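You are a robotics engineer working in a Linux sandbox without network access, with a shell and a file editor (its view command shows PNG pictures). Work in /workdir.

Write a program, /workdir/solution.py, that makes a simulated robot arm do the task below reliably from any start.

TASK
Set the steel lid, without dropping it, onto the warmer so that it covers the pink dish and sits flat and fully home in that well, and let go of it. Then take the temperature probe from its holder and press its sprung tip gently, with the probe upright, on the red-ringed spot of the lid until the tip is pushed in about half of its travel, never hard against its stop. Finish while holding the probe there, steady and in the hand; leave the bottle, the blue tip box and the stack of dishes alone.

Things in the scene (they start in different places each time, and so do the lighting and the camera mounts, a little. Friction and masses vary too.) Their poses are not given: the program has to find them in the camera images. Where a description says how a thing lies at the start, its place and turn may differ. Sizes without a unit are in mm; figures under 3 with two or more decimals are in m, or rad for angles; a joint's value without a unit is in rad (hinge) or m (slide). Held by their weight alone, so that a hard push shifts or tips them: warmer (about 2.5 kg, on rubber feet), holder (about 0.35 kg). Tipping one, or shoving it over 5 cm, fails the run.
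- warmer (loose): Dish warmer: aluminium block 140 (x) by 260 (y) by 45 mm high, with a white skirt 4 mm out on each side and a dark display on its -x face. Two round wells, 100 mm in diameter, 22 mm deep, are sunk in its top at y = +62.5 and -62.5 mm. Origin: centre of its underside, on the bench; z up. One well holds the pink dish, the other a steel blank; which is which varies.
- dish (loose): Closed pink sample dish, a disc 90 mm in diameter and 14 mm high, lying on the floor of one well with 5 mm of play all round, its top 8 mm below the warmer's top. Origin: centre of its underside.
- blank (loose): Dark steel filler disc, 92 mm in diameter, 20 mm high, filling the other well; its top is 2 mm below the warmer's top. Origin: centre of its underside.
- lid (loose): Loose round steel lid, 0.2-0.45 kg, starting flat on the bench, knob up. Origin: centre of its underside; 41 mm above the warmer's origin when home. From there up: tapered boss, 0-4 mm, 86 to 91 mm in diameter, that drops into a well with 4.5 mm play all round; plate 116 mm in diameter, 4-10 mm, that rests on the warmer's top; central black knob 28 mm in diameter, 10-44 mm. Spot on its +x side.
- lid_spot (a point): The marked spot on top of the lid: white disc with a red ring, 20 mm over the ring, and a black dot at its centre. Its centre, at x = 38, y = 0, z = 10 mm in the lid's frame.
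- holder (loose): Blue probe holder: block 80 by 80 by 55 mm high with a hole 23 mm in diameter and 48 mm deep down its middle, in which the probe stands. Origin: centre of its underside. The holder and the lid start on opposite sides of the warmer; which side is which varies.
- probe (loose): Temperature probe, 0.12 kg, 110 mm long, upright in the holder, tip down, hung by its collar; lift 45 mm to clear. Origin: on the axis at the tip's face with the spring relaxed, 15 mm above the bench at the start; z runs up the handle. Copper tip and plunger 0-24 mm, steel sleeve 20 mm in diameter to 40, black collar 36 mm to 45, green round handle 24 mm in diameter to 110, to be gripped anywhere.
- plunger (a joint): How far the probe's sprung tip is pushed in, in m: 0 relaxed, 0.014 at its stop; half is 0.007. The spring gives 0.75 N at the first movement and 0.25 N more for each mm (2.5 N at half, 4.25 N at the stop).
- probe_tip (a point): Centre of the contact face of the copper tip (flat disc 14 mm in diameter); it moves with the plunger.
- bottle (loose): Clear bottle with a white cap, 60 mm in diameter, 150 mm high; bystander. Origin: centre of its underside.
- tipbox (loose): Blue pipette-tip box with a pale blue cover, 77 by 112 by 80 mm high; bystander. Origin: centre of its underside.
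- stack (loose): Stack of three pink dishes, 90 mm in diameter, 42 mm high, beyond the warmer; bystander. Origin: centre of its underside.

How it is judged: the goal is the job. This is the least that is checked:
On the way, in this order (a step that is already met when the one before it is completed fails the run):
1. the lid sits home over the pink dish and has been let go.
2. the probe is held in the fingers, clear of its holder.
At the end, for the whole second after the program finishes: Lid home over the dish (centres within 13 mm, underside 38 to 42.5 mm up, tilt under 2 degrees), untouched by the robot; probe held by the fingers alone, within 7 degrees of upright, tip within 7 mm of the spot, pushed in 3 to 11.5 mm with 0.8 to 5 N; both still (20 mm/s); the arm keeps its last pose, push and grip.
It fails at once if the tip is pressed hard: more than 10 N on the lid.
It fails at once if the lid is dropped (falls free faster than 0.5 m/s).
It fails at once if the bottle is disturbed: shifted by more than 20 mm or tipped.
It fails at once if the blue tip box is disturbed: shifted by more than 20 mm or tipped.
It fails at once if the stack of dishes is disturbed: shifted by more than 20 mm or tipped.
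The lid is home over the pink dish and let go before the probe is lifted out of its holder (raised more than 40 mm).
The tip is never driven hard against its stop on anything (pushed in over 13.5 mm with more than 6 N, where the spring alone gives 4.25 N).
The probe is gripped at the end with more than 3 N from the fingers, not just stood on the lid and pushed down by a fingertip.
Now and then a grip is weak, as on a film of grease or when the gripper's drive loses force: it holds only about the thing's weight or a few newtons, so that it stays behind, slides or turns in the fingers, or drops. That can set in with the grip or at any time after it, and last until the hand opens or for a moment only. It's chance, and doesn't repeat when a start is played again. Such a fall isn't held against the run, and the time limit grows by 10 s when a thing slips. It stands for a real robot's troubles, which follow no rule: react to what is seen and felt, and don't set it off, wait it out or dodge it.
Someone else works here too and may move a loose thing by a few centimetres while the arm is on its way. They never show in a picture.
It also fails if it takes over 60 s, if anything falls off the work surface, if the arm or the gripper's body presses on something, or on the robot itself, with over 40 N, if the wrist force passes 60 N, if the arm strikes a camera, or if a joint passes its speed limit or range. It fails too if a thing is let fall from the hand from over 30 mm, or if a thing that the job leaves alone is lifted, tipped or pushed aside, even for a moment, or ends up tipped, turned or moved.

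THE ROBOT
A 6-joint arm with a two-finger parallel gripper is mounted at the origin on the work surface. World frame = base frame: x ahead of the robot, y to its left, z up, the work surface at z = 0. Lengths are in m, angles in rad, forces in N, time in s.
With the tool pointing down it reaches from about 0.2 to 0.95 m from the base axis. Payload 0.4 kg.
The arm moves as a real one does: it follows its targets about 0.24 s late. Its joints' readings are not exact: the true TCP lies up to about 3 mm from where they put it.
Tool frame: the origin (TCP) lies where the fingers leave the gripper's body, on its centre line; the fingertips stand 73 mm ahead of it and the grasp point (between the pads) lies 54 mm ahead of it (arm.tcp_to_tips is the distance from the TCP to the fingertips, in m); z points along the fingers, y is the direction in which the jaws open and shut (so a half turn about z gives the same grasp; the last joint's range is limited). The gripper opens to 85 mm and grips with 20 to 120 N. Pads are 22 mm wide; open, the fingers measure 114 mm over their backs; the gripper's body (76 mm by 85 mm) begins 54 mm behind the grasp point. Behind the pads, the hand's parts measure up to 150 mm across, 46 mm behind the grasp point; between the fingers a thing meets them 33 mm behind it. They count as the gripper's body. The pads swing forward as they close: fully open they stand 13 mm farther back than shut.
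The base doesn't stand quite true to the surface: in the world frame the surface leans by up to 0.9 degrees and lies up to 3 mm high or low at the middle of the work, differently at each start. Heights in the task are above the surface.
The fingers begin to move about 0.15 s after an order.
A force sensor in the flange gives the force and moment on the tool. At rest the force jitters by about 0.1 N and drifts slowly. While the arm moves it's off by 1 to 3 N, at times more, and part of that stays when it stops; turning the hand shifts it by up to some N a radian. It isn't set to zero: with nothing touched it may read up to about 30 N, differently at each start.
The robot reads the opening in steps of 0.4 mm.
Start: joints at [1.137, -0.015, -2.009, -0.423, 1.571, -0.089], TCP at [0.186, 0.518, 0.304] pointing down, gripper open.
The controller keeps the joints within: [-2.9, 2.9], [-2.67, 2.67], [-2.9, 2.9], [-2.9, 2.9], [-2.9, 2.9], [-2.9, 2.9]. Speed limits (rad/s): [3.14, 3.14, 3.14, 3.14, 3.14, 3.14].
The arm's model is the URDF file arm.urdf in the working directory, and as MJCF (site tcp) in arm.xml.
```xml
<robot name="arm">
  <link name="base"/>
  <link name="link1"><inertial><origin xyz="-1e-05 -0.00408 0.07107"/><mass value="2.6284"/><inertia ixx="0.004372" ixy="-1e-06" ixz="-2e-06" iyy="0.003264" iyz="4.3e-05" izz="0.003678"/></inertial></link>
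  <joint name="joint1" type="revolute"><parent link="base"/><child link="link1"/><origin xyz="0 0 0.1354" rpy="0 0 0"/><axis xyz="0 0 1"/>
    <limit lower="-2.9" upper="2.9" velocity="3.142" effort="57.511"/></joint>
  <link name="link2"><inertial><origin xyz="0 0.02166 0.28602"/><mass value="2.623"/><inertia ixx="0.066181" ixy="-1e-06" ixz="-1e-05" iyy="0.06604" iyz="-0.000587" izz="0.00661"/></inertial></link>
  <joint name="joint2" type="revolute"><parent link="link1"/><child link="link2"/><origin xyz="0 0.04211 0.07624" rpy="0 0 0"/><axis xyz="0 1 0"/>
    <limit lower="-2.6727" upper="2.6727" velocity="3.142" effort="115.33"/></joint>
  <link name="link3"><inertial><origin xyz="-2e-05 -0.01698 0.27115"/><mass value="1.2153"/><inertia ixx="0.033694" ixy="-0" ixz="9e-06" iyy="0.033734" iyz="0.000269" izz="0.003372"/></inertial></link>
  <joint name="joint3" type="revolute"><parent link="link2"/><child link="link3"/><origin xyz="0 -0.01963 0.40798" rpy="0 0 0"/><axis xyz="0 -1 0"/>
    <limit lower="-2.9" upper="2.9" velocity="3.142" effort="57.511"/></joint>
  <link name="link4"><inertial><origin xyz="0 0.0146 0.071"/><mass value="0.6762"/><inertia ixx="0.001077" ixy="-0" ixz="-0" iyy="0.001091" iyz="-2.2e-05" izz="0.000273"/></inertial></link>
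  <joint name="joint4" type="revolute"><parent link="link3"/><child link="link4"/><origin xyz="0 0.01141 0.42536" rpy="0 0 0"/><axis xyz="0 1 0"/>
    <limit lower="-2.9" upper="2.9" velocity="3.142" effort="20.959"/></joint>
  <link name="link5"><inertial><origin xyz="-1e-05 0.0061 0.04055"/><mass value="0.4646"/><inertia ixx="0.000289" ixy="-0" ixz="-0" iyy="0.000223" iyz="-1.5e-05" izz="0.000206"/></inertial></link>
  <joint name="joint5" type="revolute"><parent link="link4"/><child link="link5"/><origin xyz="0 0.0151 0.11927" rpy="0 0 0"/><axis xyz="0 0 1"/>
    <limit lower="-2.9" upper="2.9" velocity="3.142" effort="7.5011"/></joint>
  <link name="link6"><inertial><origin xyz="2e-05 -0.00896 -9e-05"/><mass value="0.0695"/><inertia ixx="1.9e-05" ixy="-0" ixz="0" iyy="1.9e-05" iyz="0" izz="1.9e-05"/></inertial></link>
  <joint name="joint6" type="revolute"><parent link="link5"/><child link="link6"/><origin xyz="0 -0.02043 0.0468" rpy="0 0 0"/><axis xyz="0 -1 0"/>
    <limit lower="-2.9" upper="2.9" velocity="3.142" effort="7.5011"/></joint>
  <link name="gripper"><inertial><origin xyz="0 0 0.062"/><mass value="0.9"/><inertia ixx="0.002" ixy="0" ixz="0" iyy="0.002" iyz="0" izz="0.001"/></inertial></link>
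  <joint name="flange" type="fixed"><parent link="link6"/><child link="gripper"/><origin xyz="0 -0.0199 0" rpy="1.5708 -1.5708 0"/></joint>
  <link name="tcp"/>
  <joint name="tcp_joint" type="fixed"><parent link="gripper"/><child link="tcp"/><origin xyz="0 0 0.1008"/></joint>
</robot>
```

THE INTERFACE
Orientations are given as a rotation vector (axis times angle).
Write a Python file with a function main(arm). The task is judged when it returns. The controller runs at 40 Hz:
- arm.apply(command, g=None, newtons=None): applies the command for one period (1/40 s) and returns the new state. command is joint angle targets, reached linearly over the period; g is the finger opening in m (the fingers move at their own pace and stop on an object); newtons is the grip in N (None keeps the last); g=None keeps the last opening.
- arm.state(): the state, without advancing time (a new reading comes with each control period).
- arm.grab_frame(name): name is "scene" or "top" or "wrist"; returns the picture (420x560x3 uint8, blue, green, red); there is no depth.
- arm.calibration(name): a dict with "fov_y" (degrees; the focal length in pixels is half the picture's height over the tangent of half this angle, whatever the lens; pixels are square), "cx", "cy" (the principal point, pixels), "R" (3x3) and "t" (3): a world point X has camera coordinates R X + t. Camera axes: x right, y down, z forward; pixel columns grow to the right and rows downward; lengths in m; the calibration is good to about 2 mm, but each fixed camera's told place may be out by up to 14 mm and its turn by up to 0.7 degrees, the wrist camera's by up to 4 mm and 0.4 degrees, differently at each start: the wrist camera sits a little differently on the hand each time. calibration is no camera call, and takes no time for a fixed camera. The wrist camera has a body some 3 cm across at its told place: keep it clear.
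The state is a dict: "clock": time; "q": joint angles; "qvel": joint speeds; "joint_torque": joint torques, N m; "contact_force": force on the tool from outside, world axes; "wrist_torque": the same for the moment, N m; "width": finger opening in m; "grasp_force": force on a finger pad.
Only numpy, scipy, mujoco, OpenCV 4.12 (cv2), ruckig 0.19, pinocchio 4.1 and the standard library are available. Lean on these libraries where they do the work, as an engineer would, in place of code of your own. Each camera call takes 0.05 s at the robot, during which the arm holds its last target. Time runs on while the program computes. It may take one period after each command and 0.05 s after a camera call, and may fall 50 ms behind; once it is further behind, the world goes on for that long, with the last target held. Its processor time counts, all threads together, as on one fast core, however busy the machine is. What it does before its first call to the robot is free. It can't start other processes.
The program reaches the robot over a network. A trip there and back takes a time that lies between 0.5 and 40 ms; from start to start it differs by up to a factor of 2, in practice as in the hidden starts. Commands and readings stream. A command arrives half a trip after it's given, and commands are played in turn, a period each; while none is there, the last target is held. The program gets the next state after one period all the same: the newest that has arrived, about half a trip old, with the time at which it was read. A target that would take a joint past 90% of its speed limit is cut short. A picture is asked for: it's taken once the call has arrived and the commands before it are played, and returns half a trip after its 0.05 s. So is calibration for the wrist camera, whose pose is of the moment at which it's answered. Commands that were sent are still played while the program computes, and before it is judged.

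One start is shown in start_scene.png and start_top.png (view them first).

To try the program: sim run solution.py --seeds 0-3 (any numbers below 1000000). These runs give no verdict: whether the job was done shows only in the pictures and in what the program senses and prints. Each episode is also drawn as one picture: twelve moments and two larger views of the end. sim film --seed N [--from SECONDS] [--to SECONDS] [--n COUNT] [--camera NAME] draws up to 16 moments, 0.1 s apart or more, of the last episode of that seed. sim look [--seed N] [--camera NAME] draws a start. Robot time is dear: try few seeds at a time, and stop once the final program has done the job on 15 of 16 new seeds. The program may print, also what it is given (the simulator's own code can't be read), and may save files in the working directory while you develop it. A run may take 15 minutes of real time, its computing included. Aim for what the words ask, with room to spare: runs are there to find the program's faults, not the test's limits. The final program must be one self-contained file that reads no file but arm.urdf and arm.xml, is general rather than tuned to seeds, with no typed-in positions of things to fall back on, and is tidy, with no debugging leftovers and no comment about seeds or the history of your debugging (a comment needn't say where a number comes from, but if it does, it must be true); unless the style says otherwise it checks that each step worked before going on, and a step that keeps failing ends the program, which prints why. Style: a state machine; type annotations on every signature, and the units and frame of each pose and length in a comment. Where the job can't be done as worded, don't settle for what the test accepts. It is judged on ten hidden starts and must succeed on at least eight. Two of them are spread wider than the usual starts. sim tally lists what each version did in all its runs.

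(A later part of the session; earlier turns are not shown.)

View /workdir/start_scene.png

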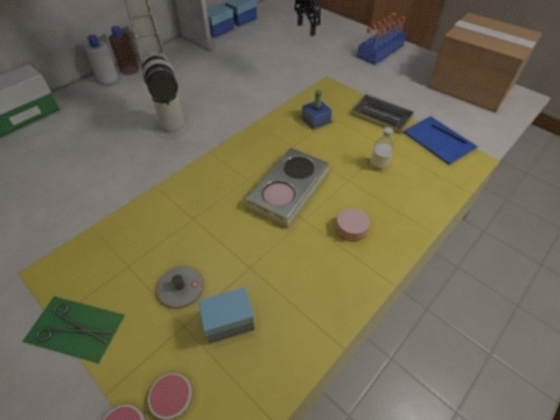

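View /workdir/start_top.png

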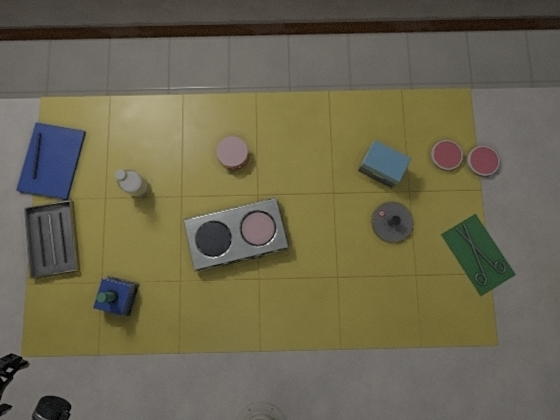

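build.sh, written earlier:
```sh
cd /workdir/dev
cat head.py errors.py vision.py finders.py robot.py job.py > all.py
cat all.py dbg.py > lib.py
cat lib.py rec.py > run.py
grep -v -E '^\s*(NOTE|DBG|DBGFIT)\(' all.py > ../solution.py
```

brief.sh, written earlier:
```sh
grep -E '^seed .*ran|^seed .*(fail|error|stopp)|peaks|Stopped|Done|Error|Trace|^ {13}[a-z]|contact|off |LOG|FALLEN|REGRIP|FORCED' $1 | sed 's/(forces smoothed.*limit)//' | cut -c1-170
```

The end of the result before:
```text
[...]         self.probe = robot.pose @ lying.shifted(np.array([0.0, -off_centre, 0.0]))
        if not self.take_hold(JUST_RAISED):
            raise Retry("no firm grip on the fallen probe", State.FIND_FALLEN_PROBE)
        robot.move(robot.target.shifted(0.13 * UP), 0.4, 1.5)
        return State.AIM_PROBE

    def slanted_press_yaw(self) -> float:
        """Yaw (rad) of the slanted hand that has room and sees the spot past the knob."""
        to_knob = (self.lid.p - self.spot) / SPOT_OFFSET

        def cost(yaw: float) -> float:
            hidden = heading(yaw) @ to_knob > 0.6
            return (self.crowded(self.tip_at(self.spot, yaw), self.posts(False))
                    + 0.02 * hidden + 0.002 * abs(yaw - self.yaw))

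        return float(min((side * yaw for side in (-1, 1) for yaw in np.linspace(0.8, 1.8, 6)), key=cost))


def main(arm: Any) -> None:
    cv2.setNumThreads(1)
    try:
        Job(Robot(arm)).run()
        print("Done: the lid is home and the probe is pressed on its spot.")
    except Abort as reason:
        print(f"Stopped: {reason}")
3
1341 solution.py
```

```bash
cd /workdir; python - <<'E'
import sys; sys.path.insert(0,'dev')
from sub import *
sub('dev/head.py',("# where the chamfer of the handle's top begins","# the edge of the handle's chamfered top"),
("Units are m, rad, N and s unless a comment says px. Frames:","Units are m, rad, N and s, and poses, points and shifts are in the world frame, unless a comment\nsays otherwise. Frames:"),
("# Sizes of the things, m. Heights are along the thing's own z, from its origin.","# Sizes of the things, m. Heights are along the thing's own z, from its origin."),
("LID_HOME, LID_TOP, LID_RADIUS = 0.041, 0.010, 0.058","LID_HOME, LID_TOP, LID_RADIUS = 0.041, 0.010, 0.058     # home: its origin above the warmer's"))
sub('dev/finders.py',('''    plan = Plan(view, np.array([0.55, 0.0]), (0.38, 0.62), 0.004)       # the arm's reach ahead
''','''    plan = bench_plan(view)
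'''),('''def survey(''','''def bench_plan(view: View) -> Plan:
    """A coarse plan of the whole bench in front of the arm."""
    return Plan(view, np.array([0.55, 0.0]), (0.38, 0.62), 0.004)


def survey('''))
sub('dev/job.py',
("        self.setbacks = 0       # states in a row that have failed\n","        self.attempt = 0        # how often the present state has failed so far\n"),
("                self.setbacks = 0\n",""),("                self.setbacks += 1\n",""),
("            try:\n                state = getattr","            self.attempt = failures[state]\n            try:\n                state = getattr"),
("self.setbacks % 3","self.attempt % 3"),("After a setback the place is varied","From one attempt to the next the place is varied"),
("0.007 * UP, self.yaw), 0.05, 4.5)","0.007 * UP, self.yaw), 0.03, 4.5)"),
('''    def find_lid(self) -> State:
        level =''','''    def find_lid(self) -> State:
        """Measure the lid from above; if that has failed, ask the top camera where it is."""
        layout = self.layout
        if self.lid_lost:
            plan = bench_plan(self.robot.overview())
            plate = seek_plate(plan, off_warmer(plan.x, plan.y, layout.well, layout.blank) > 0.03)
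            layout.lid = layout.lid if plate is None else plate
        level ='''),
("Pose(self.layout.lid, np.eye(3))\n        self.choose","Pose(layout.lid, np.eye(3))\n        self.choose"),
('''        lid = needed(locate_lid(view, self.layout.lid, within), "the lid", State.FIND_LID)
''','''        lid = locate_lid(view, self.layout.lid, within)
        self.lid_lost = lid is None
        lid = needed(lid, "the lid", State.FIND_LID)
'''),
("        self.slanted = False    #","        self.lid_lost = False   # whether the last look for the lid found nothing\n        self.slanted = False    #"),
("view = self.look_down(middle, 0.035)","view = self.look_down(middle, 0.06)"),
('''        if self.probe.rot[2, 2] < 0.5:
            raisable''','''        if gap(middle, self.layout.holder) < HOLDER_HALF:
            return State.FIND_PROBE
        if self.probe.rot[2, 2] < 0.5:
            raisable'''),
('''        if gap(middle, self.layout.holder) < 0.012:
            return State.FIND_PROBE
''',''),
("    def survey(self) -> State:\n",'    def survey(self) -> State:\n        """Find everything roughly."""\n'),
("    def grasp_lid(self) -> State:\n",'    def grasp_lid(self) -> State:\n        """Look again from just above, grip the knob, lift, and see that the lid has come along."""\n'),
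("    def carry_lid(self) -> State:\n",'    def carry_lid(self) -> State:\n        """Carry the lid to just short of the well, and measure both in one picture."""\n'),
("    def seat_lid(self) -> State:\n",'    def seat_lid(self) -> State:\n        """Lower the lid into the well until the warmer bears it, and let go."""\n'),
("    def check_lid(self) -> State:\n",'    def check_lid(self) -> State:\n        """See that the lid lies level within the well\'s play, and find its spot."""\n'),
("    def find_probe(self) -> State:\n",'    def find_probe(self) -> State:\n        """Measure the probe in its holder from above."""\n'),
("    def grasp_probe(self) -> State:\n",'    def grasp_probe(self) -> State:\n        """Look again from just above, grip the handle, and see that the probe comes along."""\n'),
("    def aim_probe(self) -> State:\n",'    def aim_probe(self) -> State:\n        """Carry the probe over the lid, and measure its tip and the spot in one picture."""\n'),
("    def check_probe_held(self) -> None:\n",'    def check_probe_held(self) -> None:\n        """Go looking for the probe if the fingers have shut on nothing."""\n'),
("    def run(self) -> None:\n",'    def run(self) -> None:\n        """Step through the states; one that keeps failing ends the job."""\n'),
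("# How the probe can have moved (see `locate_probe`).","# How far the probe can have moved in its own frame: x, y, z (m), about x, about y (rad)."),
("        standing = tool @ self.probe_in_hand\n","        standing = tool @ self.probe_in_hand                    # world\n"),
("        lying = robot.pose.inverse() @ self.probe.shifted((robot.pose.p[2] - grasp.p[2] - 0.008) * UP)\n        off_centre = lying.p[1] - self.lid_in_hand[1]           # the jaws centre it, as they did the lid\n",
 "        floor_error = robot.pose.p[2] - grasp.p[2] - 0.008      # m, as the fingers felt it\n        lying = robot.pose.inverse() @ self.probe.shifted(floor_error * UP)         # tool frame\n        off_centre = lying.p[1] - self.lid_in_hand[1]           # m: the jaws centre it, like the lid\n"),
("        home = self.layout.well + (LID_HOME - WARMER_TOP) * UP\n","        home = self.layout.well + (LID_HOME - WARMER_TOP) * UP      # the lid's origin: world, m\n"),
("        hung = Pose(np.r_[holder[:2], self.probe.p[2]], turn(self.yaw * UP))\n","        hung = Pose(np.r_[holder[:2], self.probe.p[2]], turn(self.yaw * UP))        # world\n"),
("        hover = self.spot + (0.013 if self.slanted else 0.009) * UP\n","        hover = self.spot + (0.013 if self.slanted else 0.009) * UP         # the tip: world, m\n"),
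("        free, trace = robot.force(10)[2], []\n","        free = robot.force(10)[2]       # N\n        trace = []                      # the relaxed tip's world z (m) and the upward force (N)\n"),
("        aimed, ray = self.spot, self.spot - view.eye\n","        aimed, ray = self.spot, self.spot - view.eye    # the spot is on this ray, at the felt height\n"),
("        return float(min((side * yaw for side in (-1, 1) for yaw in np.linspace(0.8, 1.8, 6)), key=cost))","        yaws = np.linspace(0.8, 1.8, 6)\n        return float(min(np.r_[-yaws, yaws], key=cost))"),
("    def main(","    def main(") if False else ("def main(arm: Any) -> None:\n",'def main(arm: Any) -> None:\n    """Do the job, or print why it cannot be done."""\n'))
E
sh dev/build.sh; python - <<'E'
import ast,re,collections
s=open('/workdir/solution.py').read(); t=ast.parse(s)
names=[n.name for n in ast.walk(t) if isinstance(n,(ast.FunctionDef,ast.ClassDef))]+[x.id for n in t.body if isinstance(n,ast.Assign) for x in ast.walk(n.targets[0]) if isinstance(x,ast.Name)]
print('unused',[n for n in names if len(re.findall(r'\b'+n+r'\b',s))<2]); print('dups',[k for k,v in collections.Counter(names).items() if v>1])
print('unannotated',[n.name for n in ast.walk(t) if isinstance(n,ast.FunctionDef) and (n.returns is None or any(a.annotation is None and a.arg!='self' for a in n.args.args))])
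print(len(s.splitlines()),[i for i,l in enumerate(s.splitlines(),1) if len(l)>104], re.findall('NOTE|DBG|seed',s))
E
cat > dev/drop4.py <<'E'

# development only: as if the warmer and the holder had been moved after the survey
_s=Job.survey
def _survey(self):
    r=_s(self); L=self.layout; a=L.tipbox[0]*1e4; d=.035*heading(a); print('FORCED',d)
    L.well=L.well+d; L.blank=L.blank+d; L.holder=L.holder-d; return r
Job.survey=_survey
E
cat dev/lib.py dev/drop4.py dev/rec.py > dev/rundrop.py; sim run dev/rundrop.py --seeds 320-322 > dev/out2.txt; sh dev/brief.sh dev/out2.txt
```

```text
unused ['main', '__matmul__', 'find_lid', 'grasp_lid', 'carry_lid', 'seat_lid', 'check_lid', 'find_probe', 'grasp_probe', 'aim_probe', 'regrip_probe', 'find_fallen_probe', 'shift_fallen_probe', 'raise_fallen_probe']
dups ['survey', '__init__', 'inverse', 'outline', 'pose', 'cost']
unannotated []
1369 [431] []
seed 320: ran (25.02 s, 0.06 s of it while the program computed)
  peaks : {'wrist_N': 5.76, 'joint_speed': 0.37}
    FORCED [-0.035 -0.002  0.   ]
                off [ 1.105  0.689 -3.165] 0.03961221594294928 
                contact 49.75924147134754 err 0.1470002389513808 push 2.8161773679068594 
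             the tip is 6.6 mm in, at 2.8 N
    Done: the lid is home and the probe is pressed on its spot.
    LOG 5650
seed 321: ran (28.87 s, 0.06 s of it while the program computed)
  peaks : {'wrist_N': 7.86, 'joint_speed': 0.64}
    FORCED [-0.004  0.035  0.   ]
                off [ 1.876  0.338 -7.573] 0.04262086592497298 
                contact 49.62327143692931 err -2.9976228909834868 push 2.7970951395939627 
             the tip is 6.6 mm in, at 2.8 N
    Done: the lid is home and the probe is pressed on its spot.
    LOG 7105
seed 322: ran (26.79 s, 0.05 s of it while the program computed)
  peaks : {'wrist_N': 7.48, 'joint_speed': 0.52}
    FORCED [-0.034  0.008  0.   ]
                off [-0.061  1.102 -6.611] 0.039429855244660736 
                contact 47.16482538206064 err -2.265069127704744 push 2.520246917739865 
             the tip is 6.5 mm in, at 2.5 N
    Done: the lid is home and the probe is pressed on its spot.
    LOG 3922
```

```bash
cd /workdir; sed -n 431p solution.py; python - <<'E'
import sys; sys.path.insert(0,'dev')
from sub import *
sub('dev/finders.py',("            best = max(best, fit_outline(view, outline, start, spread, None, 7.0), key=lambda fit: fit[1])\n","            fit = fit_outline(view, outline, start, spread, None, 7.0)\n            best = fit if fit[1] > best[1] else best\n"))
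E
sh dev/build.sh; md5sum solution.py; sim run solution.py --seeds 5000-5015 > dev/final.txt; grep -v -E ' s  [A-Z_]+$|printed|drawn' dev/final.txt | sed 's/(forces smoothed.*limit)//' | cut -c1-170; grep -c drawn dev/final.txt
```

```text
            best = max(best, fit_outline(view, outline, start, spread, None, 7.0), key=lambda fit: fit[1])
a522083f6ce0a8c56e9d16236e543bb1  solution.py
seed 5000: ran (27.14 s, 0.07 s of it while the program computed)
  peaks : {'wrist_N': 8.18, 'joint_speed': 0.43}; upsets: ['lid was moved 32 mm at 1.9 s']
             the tip is 7.8 mm in, at 2.2 N
    Done: the lid is home and the probe is pressed on its spot.
seed 5001: ran (26.01 s)
  peaks : {'wrist_N': 7.96, 'joint_speed': 0.5}
             the tip is 8.2 mm in, at 2.5 N
    Done: the lid is home and the probe is pressed on its spot.
seed 5002: ran (27.12 s)
  peaks : {'wrist_N': 7.42, 'joint_speed': 0.29}; upsets: ['lid was moved 31 mm at 1.0 s']
             the tip is 8.2 mm in, at 2.5 N
    Done: the lid is home and the probe is pressed on its spot.
seed 5003: ran (33.12 s)
  peaks : {'wrist_N': 12.99, 'joint_speed': 0.58}; upsets: ['lid was moved 25 mm at 2.1 s']
             no firm grip on the probe
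             the tip is 6.6 mm in, at 2.9 N
    Done: the lid is home and the probe is pressed on its spot.
seed 5004: ran (33.45 s)
  peaks : {'wrist_N': 6.43, 'joint_speed': 0.51}
             the lid is not in the hand as it should be
             the tip is 6.7 mm in, at 2.9 N
    Done: the lid is home and the probe is pressed on its spot.
seed 5005: ran (27.37 s)
  peaks : {'wrist_N': 7.03, 'joint_speed': 0.47}
             the tip is 7.3 mm in, at 2.5 N
    Done: the lid is home and the probe is pressed on its spot.
seed 5006: ran (26.65 s)
  peaks : {'wrist_N': 7.26, 'joint_speed': 0.47}
             the tip is 7.7 mm in, at 2.6 N
    Done: the lid is home and the probe is pressed on its spot.
seed 5007: ran (27.83 s)
  peaks : {'wrist_N': 7.37, 'joint_speed': 0.45}
             the tip is 7.9 mm in, at 2.8 N
    Done: the lid is home and the probe is pressed on its spot.
seed 5008: ran (26.42 s)
  peaks : {'wrist_N': 8.67, 'joint_speed': 0.31}
             the tip is 6.6 mm in, at 2.6 N
    Done: the lid is home and the probe is pressed on its spot.
seed 5009: ran (27.07 s)
  peaks : {'wrist_N': 6.72, 'joint_speed': 0.31}; upsets: ['lid was moved 29 mm at 1.2 s']
             the tip is 7.3 mm in, at 2.8 N
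    Done: the lid is home and the probe is pressed on its spot.
seed 5010: ran (26.45 s)
  peaks : {'wrist_N': 8.59, 'joint_speed': 0.47}; upsets: ['lid was moved 34 mm at 2.0 s']
             the tip is 6.6 mm in, at 2.4 N
    Done: the lid is home and the probe is pressed on its spot.
seed 5011: ran (26.4 s, 0.07 s of it while the program computed)
  peaks : {'wrist_N': 7.24, 'joint_speed': 0.49}
             the tip is 6.5 mm in, at 2.3 N
    Done: the lid is home and the probe is pressed on its spot.
seed 5012: ran (26.97 s)
  peaks : {'wrist_N': 8.88, 'joint_speed': 0.46}
             the tip is 6.6 mm in, at 2.4 N
    Done: the lid is home and the probe is pressed on its spot.
seed 5013: ran (25.97 s)
  peaks : {'wrist_N': 7.11, 'joint_speed': 0.35}; upsets: ['lid was moved 25 mm at 1.2 s']
             too little of the well is in view
             the tip is 6.9 mm in, at 2.8 N
    Done: the lid is home and the probe is pressed on its spot.
seed 5014: ran (26.57 s)
  peaks : {'wrist_N': 7.1, 'joint_speed': 0.54}
             the tip is 6.6 mm in, at 2.4 N
    Done: the lid is home and the probe is pressed on its spot.
seed 5015: ran (25.35 s)
  peaks : {'wrist_N': 7.59, 'joint_speed': 0.31}; upsets: ['lid was moved 31 mm at 1.1 s']
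             the tip is 6.6 mm in, at 2.8 N
    Done: the lid is home and the probe is pressed on its spot.
16 run
16
```

```bash
cd /workdir; md5sum solution.py; grep -E "picture|Done" dev/final.txt | head -40; sim tally | tail -30; python -c "
import cv2,glob
f=sorted(glob.glob('pics/film_*_50[01]?.png'));print(len(f));print(cv2.imread(f[0]).shape)"
```

```text
a522083f6ce0a8c56e9d16236e543bb1  solution.py
    Done: the lid is home and the probe is pressed on its spot.
    Done: the lid is home and the probe is pressed on its spot.
    Done: the lid is home and the probe is pressed on its spot.
    Done: the lid is home and the probe is pressed on its spot.
    Done: the lid is home and the probe is pressed on its spot.
    Done: the lid is home and the probe is pressed on its spot.
    Done: the lid is home and the probe is pressed on its spot.
    Done: the lid is home and the probe is pressed on its spot.
    Done: the lid is home and the probe is pressed on its spot.
    Done: the lid is home and the probe is pressed on its spot.
    Done: the lid is home and the probe is pressed on its spot.
    Done: the lid is home and the probe is pressed on its spot.
    Done: the lid is home and the probe is pressed on its spot.
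    Done: the lid is home and the probe is pressed on its spot.
    Done: the lid is home and the probe is pressed on its spot.
    Done: the lid is home and the probe is pressed on its spot.
seed 5000 drawn, picture: /workdir/pics/film_54_5000.png
seed 5001 drawn, picture: /workdir/pics/film_54_5001.png
seed 5002 drawn, picture: /workdir/pics/film_54_5002.png
seed 5003 drawn, picture: /workdir/pics/film_54_5003.png
seed 5004 drawn, picture: /workdir/pics/film_54_5004.png
seed 5005 drawn, picture: /workdir/pics/film_54_5005.png
seed 5006 drawn, picture: /workdir/pics/film_54_5006.png
seed 5007 drawn, picture: /workdir/pics/film_54_5007.png
seed 5008 drawn, picture: /workdir/pics/film_54_5008.png
seed 5009 drawn, picture: /workdir/pics/film_54_5009.png
seed 5010 drawn, picture: /workdir/pics/film_54_5010.png
seed 5011 drawn, picture: /workdir/pics/film_54_5011.png
seed 5012 drawn, picture: /workdir/pics/film_54_5012.png
seed 5013 drawn, picture: /workdir/pics/film_54_5013.png
seed 5014 drawn, picture: /workdir/pics/film_54_5014.png
seed 5015 drawn, picture: /workdir/pics/film_54_5015.png
versions 1-1: 1 runs
version 2, dev/p1.py: 1 runs, on seeds 2; peak wrist force 10 N, highest fall 0 mm, largest shift of a thing to be left alone 0 mm
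version 3, dev/run.py: 3 runs, on seeds 7,9,25; peak wrist force 9 N, highest fall 2 mm, largest shift of a thing to be left alone 0 mm
version 4, dev/run.py: 4 runs, on seeds 100-103; peak wrist force 12 N, highest fall 0 mm, largest shift of a thing to be left alone 0 mm
version 5, dev/rundrop.py: 3 runs, on seeds 100,103-104; peak wrist force 48 N, highest fall 84 mm, largest shift of a thing to be left alone 0 mm
version 6, dev/rundrop.py: 3 runs, on seeds 100,104-105; peak wrist force 35 N, highest fall 89 mm, largest shift of a thing to be left alone 0 mm
version 7, dev/rundrop.py: 2 runs, on seeds 100,104; peak wrist force 22 N, highest fall 81 mm, largest shift of a thing to be left alone 0 mm
version 8, dev/rundrop.py: 3 runs, on seeds 106-108; peak wrist force 8 N, highest fall 59 mm, largest shift of a thing to be left alone 0 mm
version 9, dev/run.py: 8 runs, on seeds 107,200-206; peak wrist force 18 N, highest fall 5 mm, largest shift of a thing to be left alone 0 mm
version 10, dev/rundrop.py: 4 runs, on seeds 300-303; peak wrist force 28 N, highest fall 43 mm, largest shift of a thing to be left alone 0 mm
version 11, dev/rundrop.py: 3 runs, on seeds 310-312; peak wrist force 14 N, highest fall 24 mm, largest shift of a thing to be left alone 0 mm
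version 12, dev/rundrop.py: 3 runs, on seeds 320-322; peak wrist force 8 N, highest fall 0 mm, largest shift of a thing to be left alone 0 mm
version 13, solution.py as it stands: 16 runs, on seeds 5000-5015; peak wrist force 13 N, highest fall 3 mm, largest shift of a thing to be left alone 0 mm
16
(1125, 1200, 3)
```

```bash
cd /workdir; python -c "
import cv2,glob,numpy as np
f=sorted(glob.glob('pics/film_54_50??.png'))
for k in range(2):
    ims=[]
    for p in f[8*k:8*k+8]:
        im=cv2.imread(p)[675:].copy(); im=cv2.resize(im,(960,360),interpolation=cv2.INTER_AREA)
        cv2.putText(im,p[-8:-4],(5,350),0,0.8,(0,255,255),2); ims.append(im)
    cv2.imwrite(f'dev/end{k}.png',np.vstack([np.hstack(ims[i:i+2]) for i in range(0,8,2)]))
"
```

View /workdir/dev/end0.png

View /workdir/dev/end1.png

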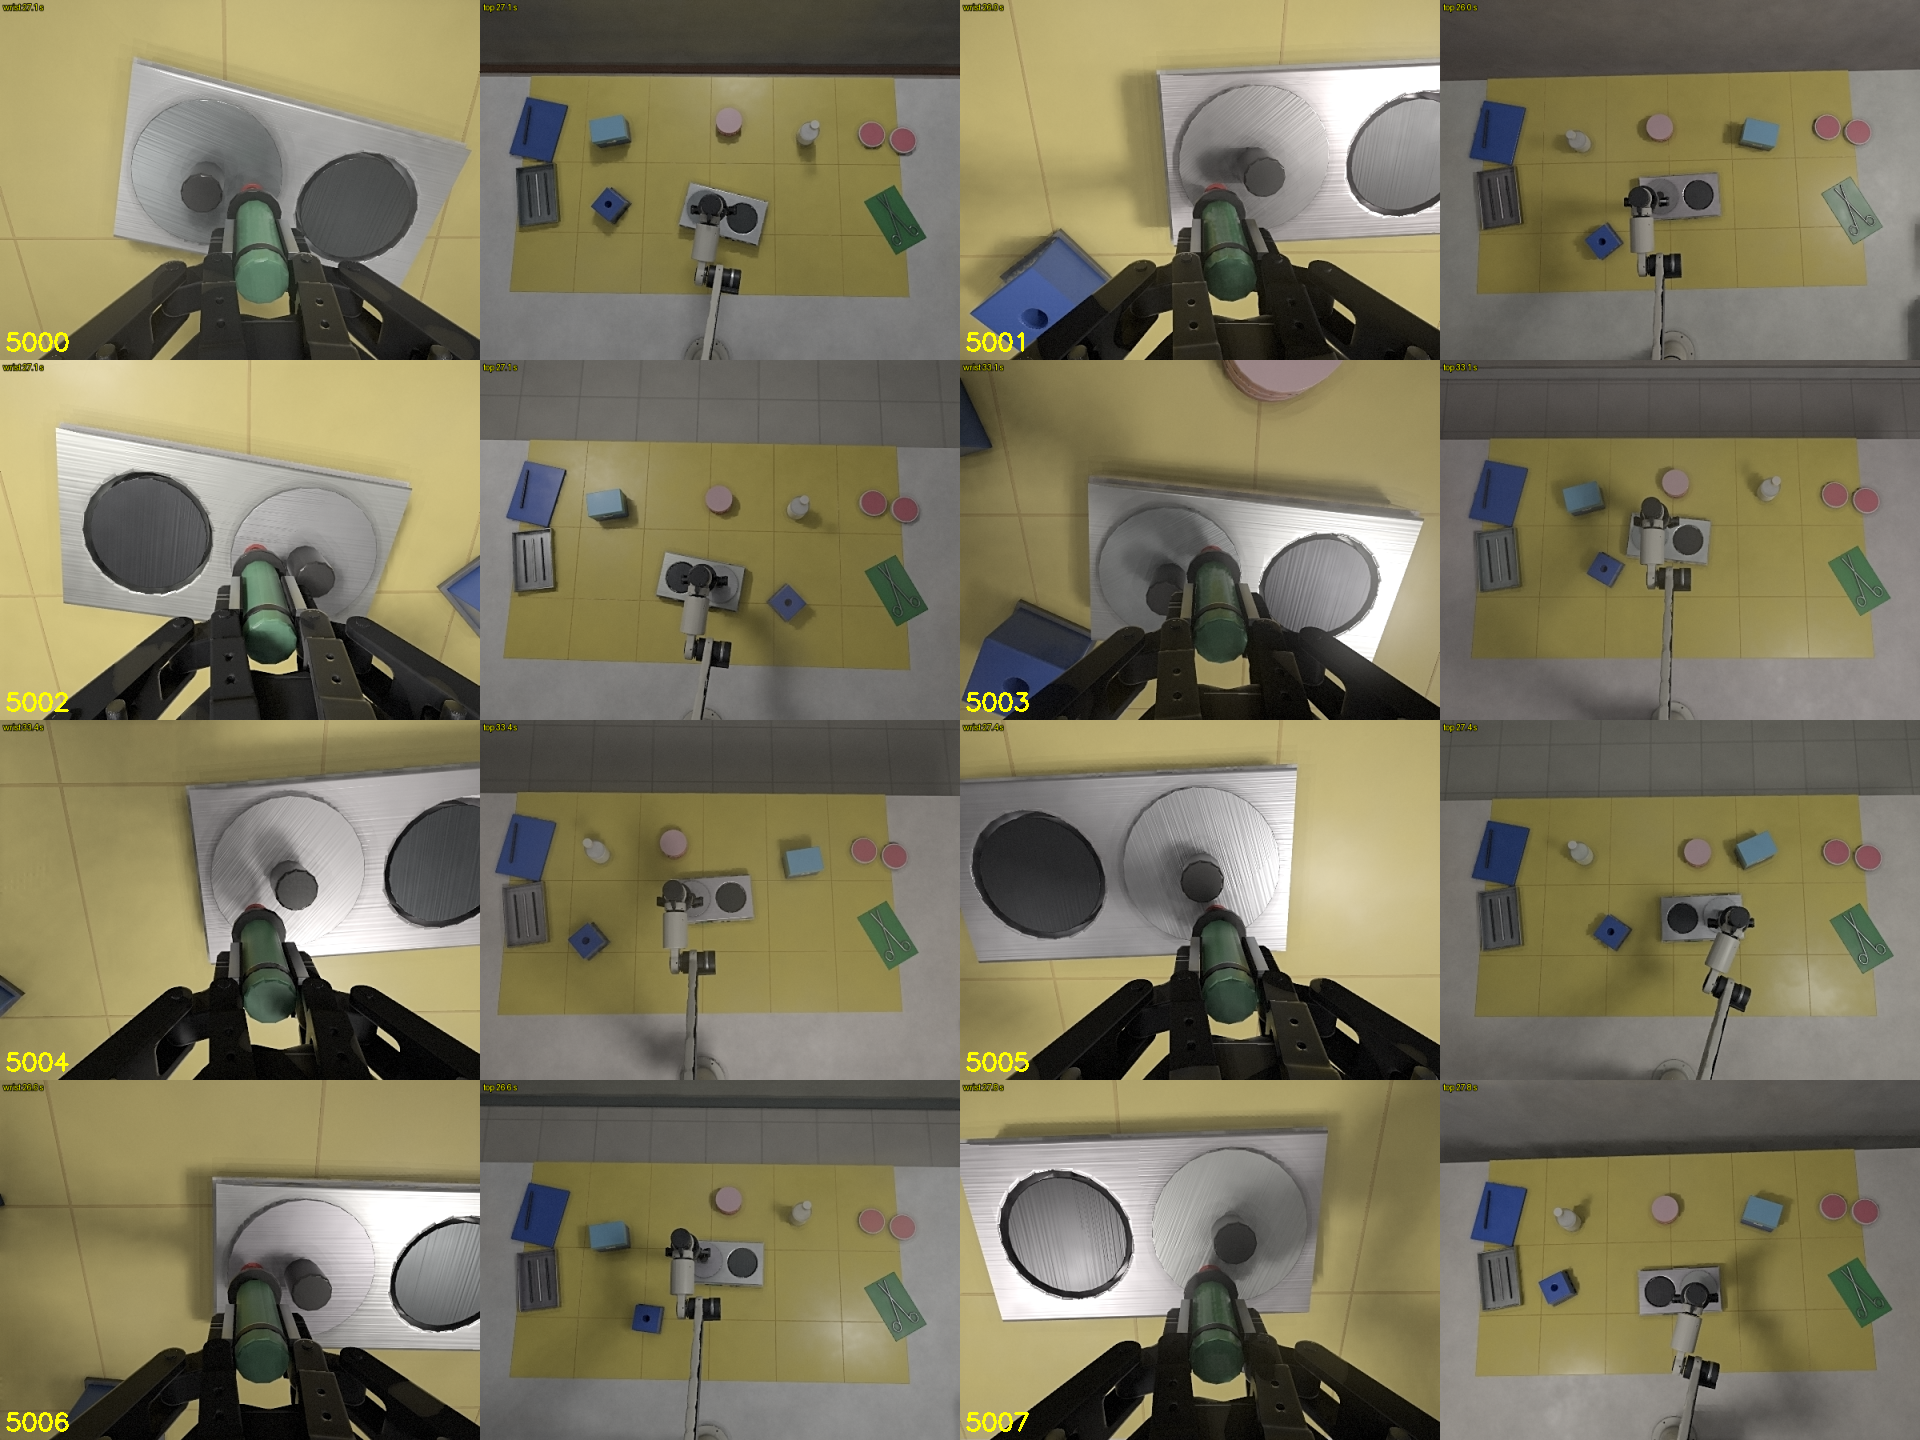

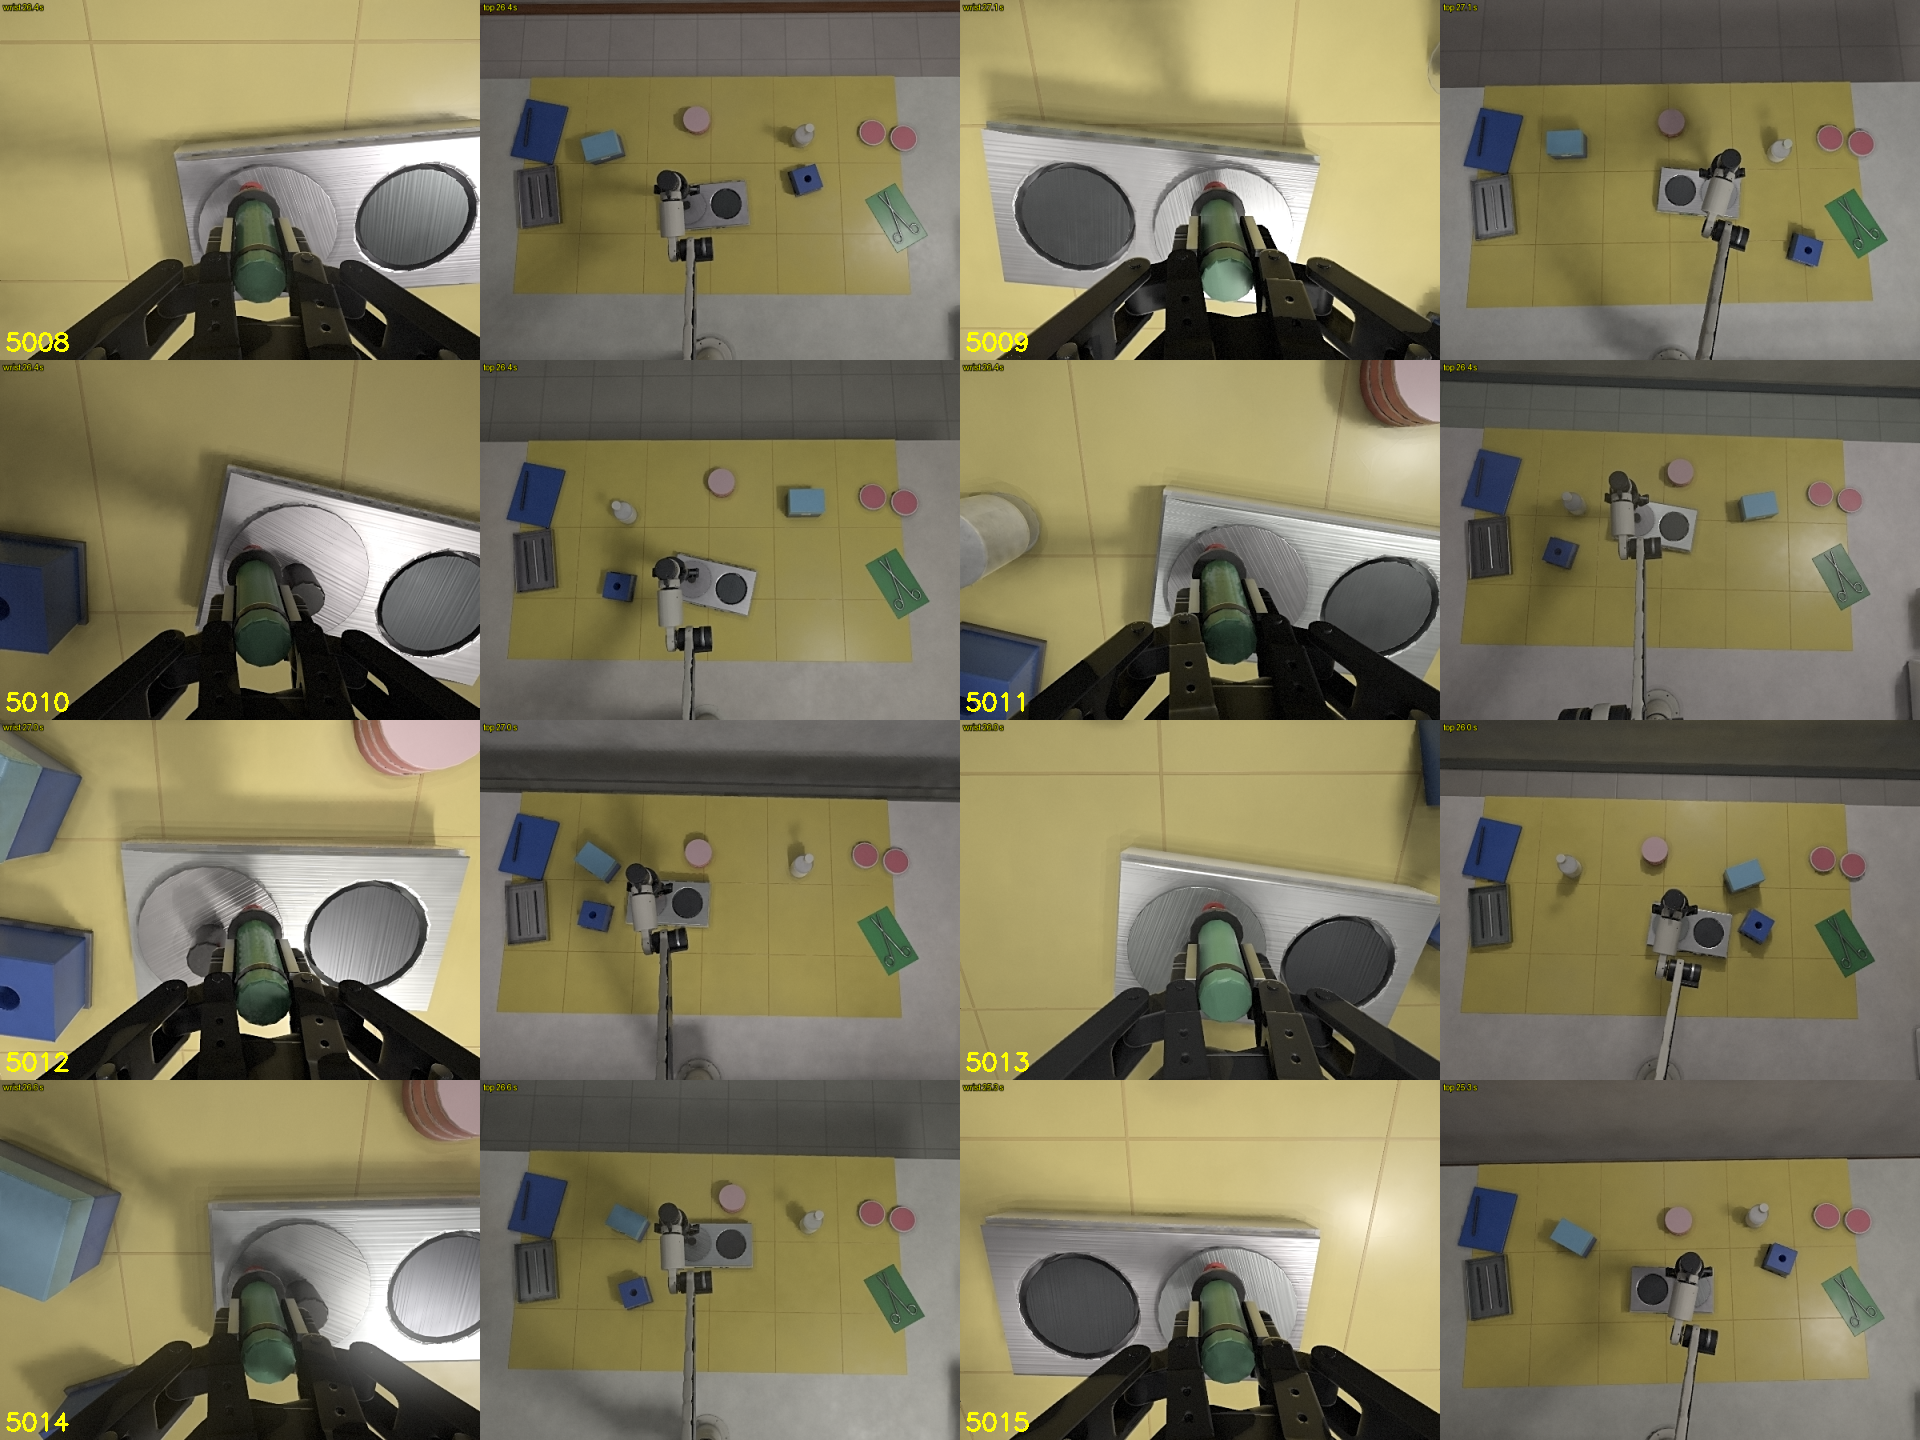

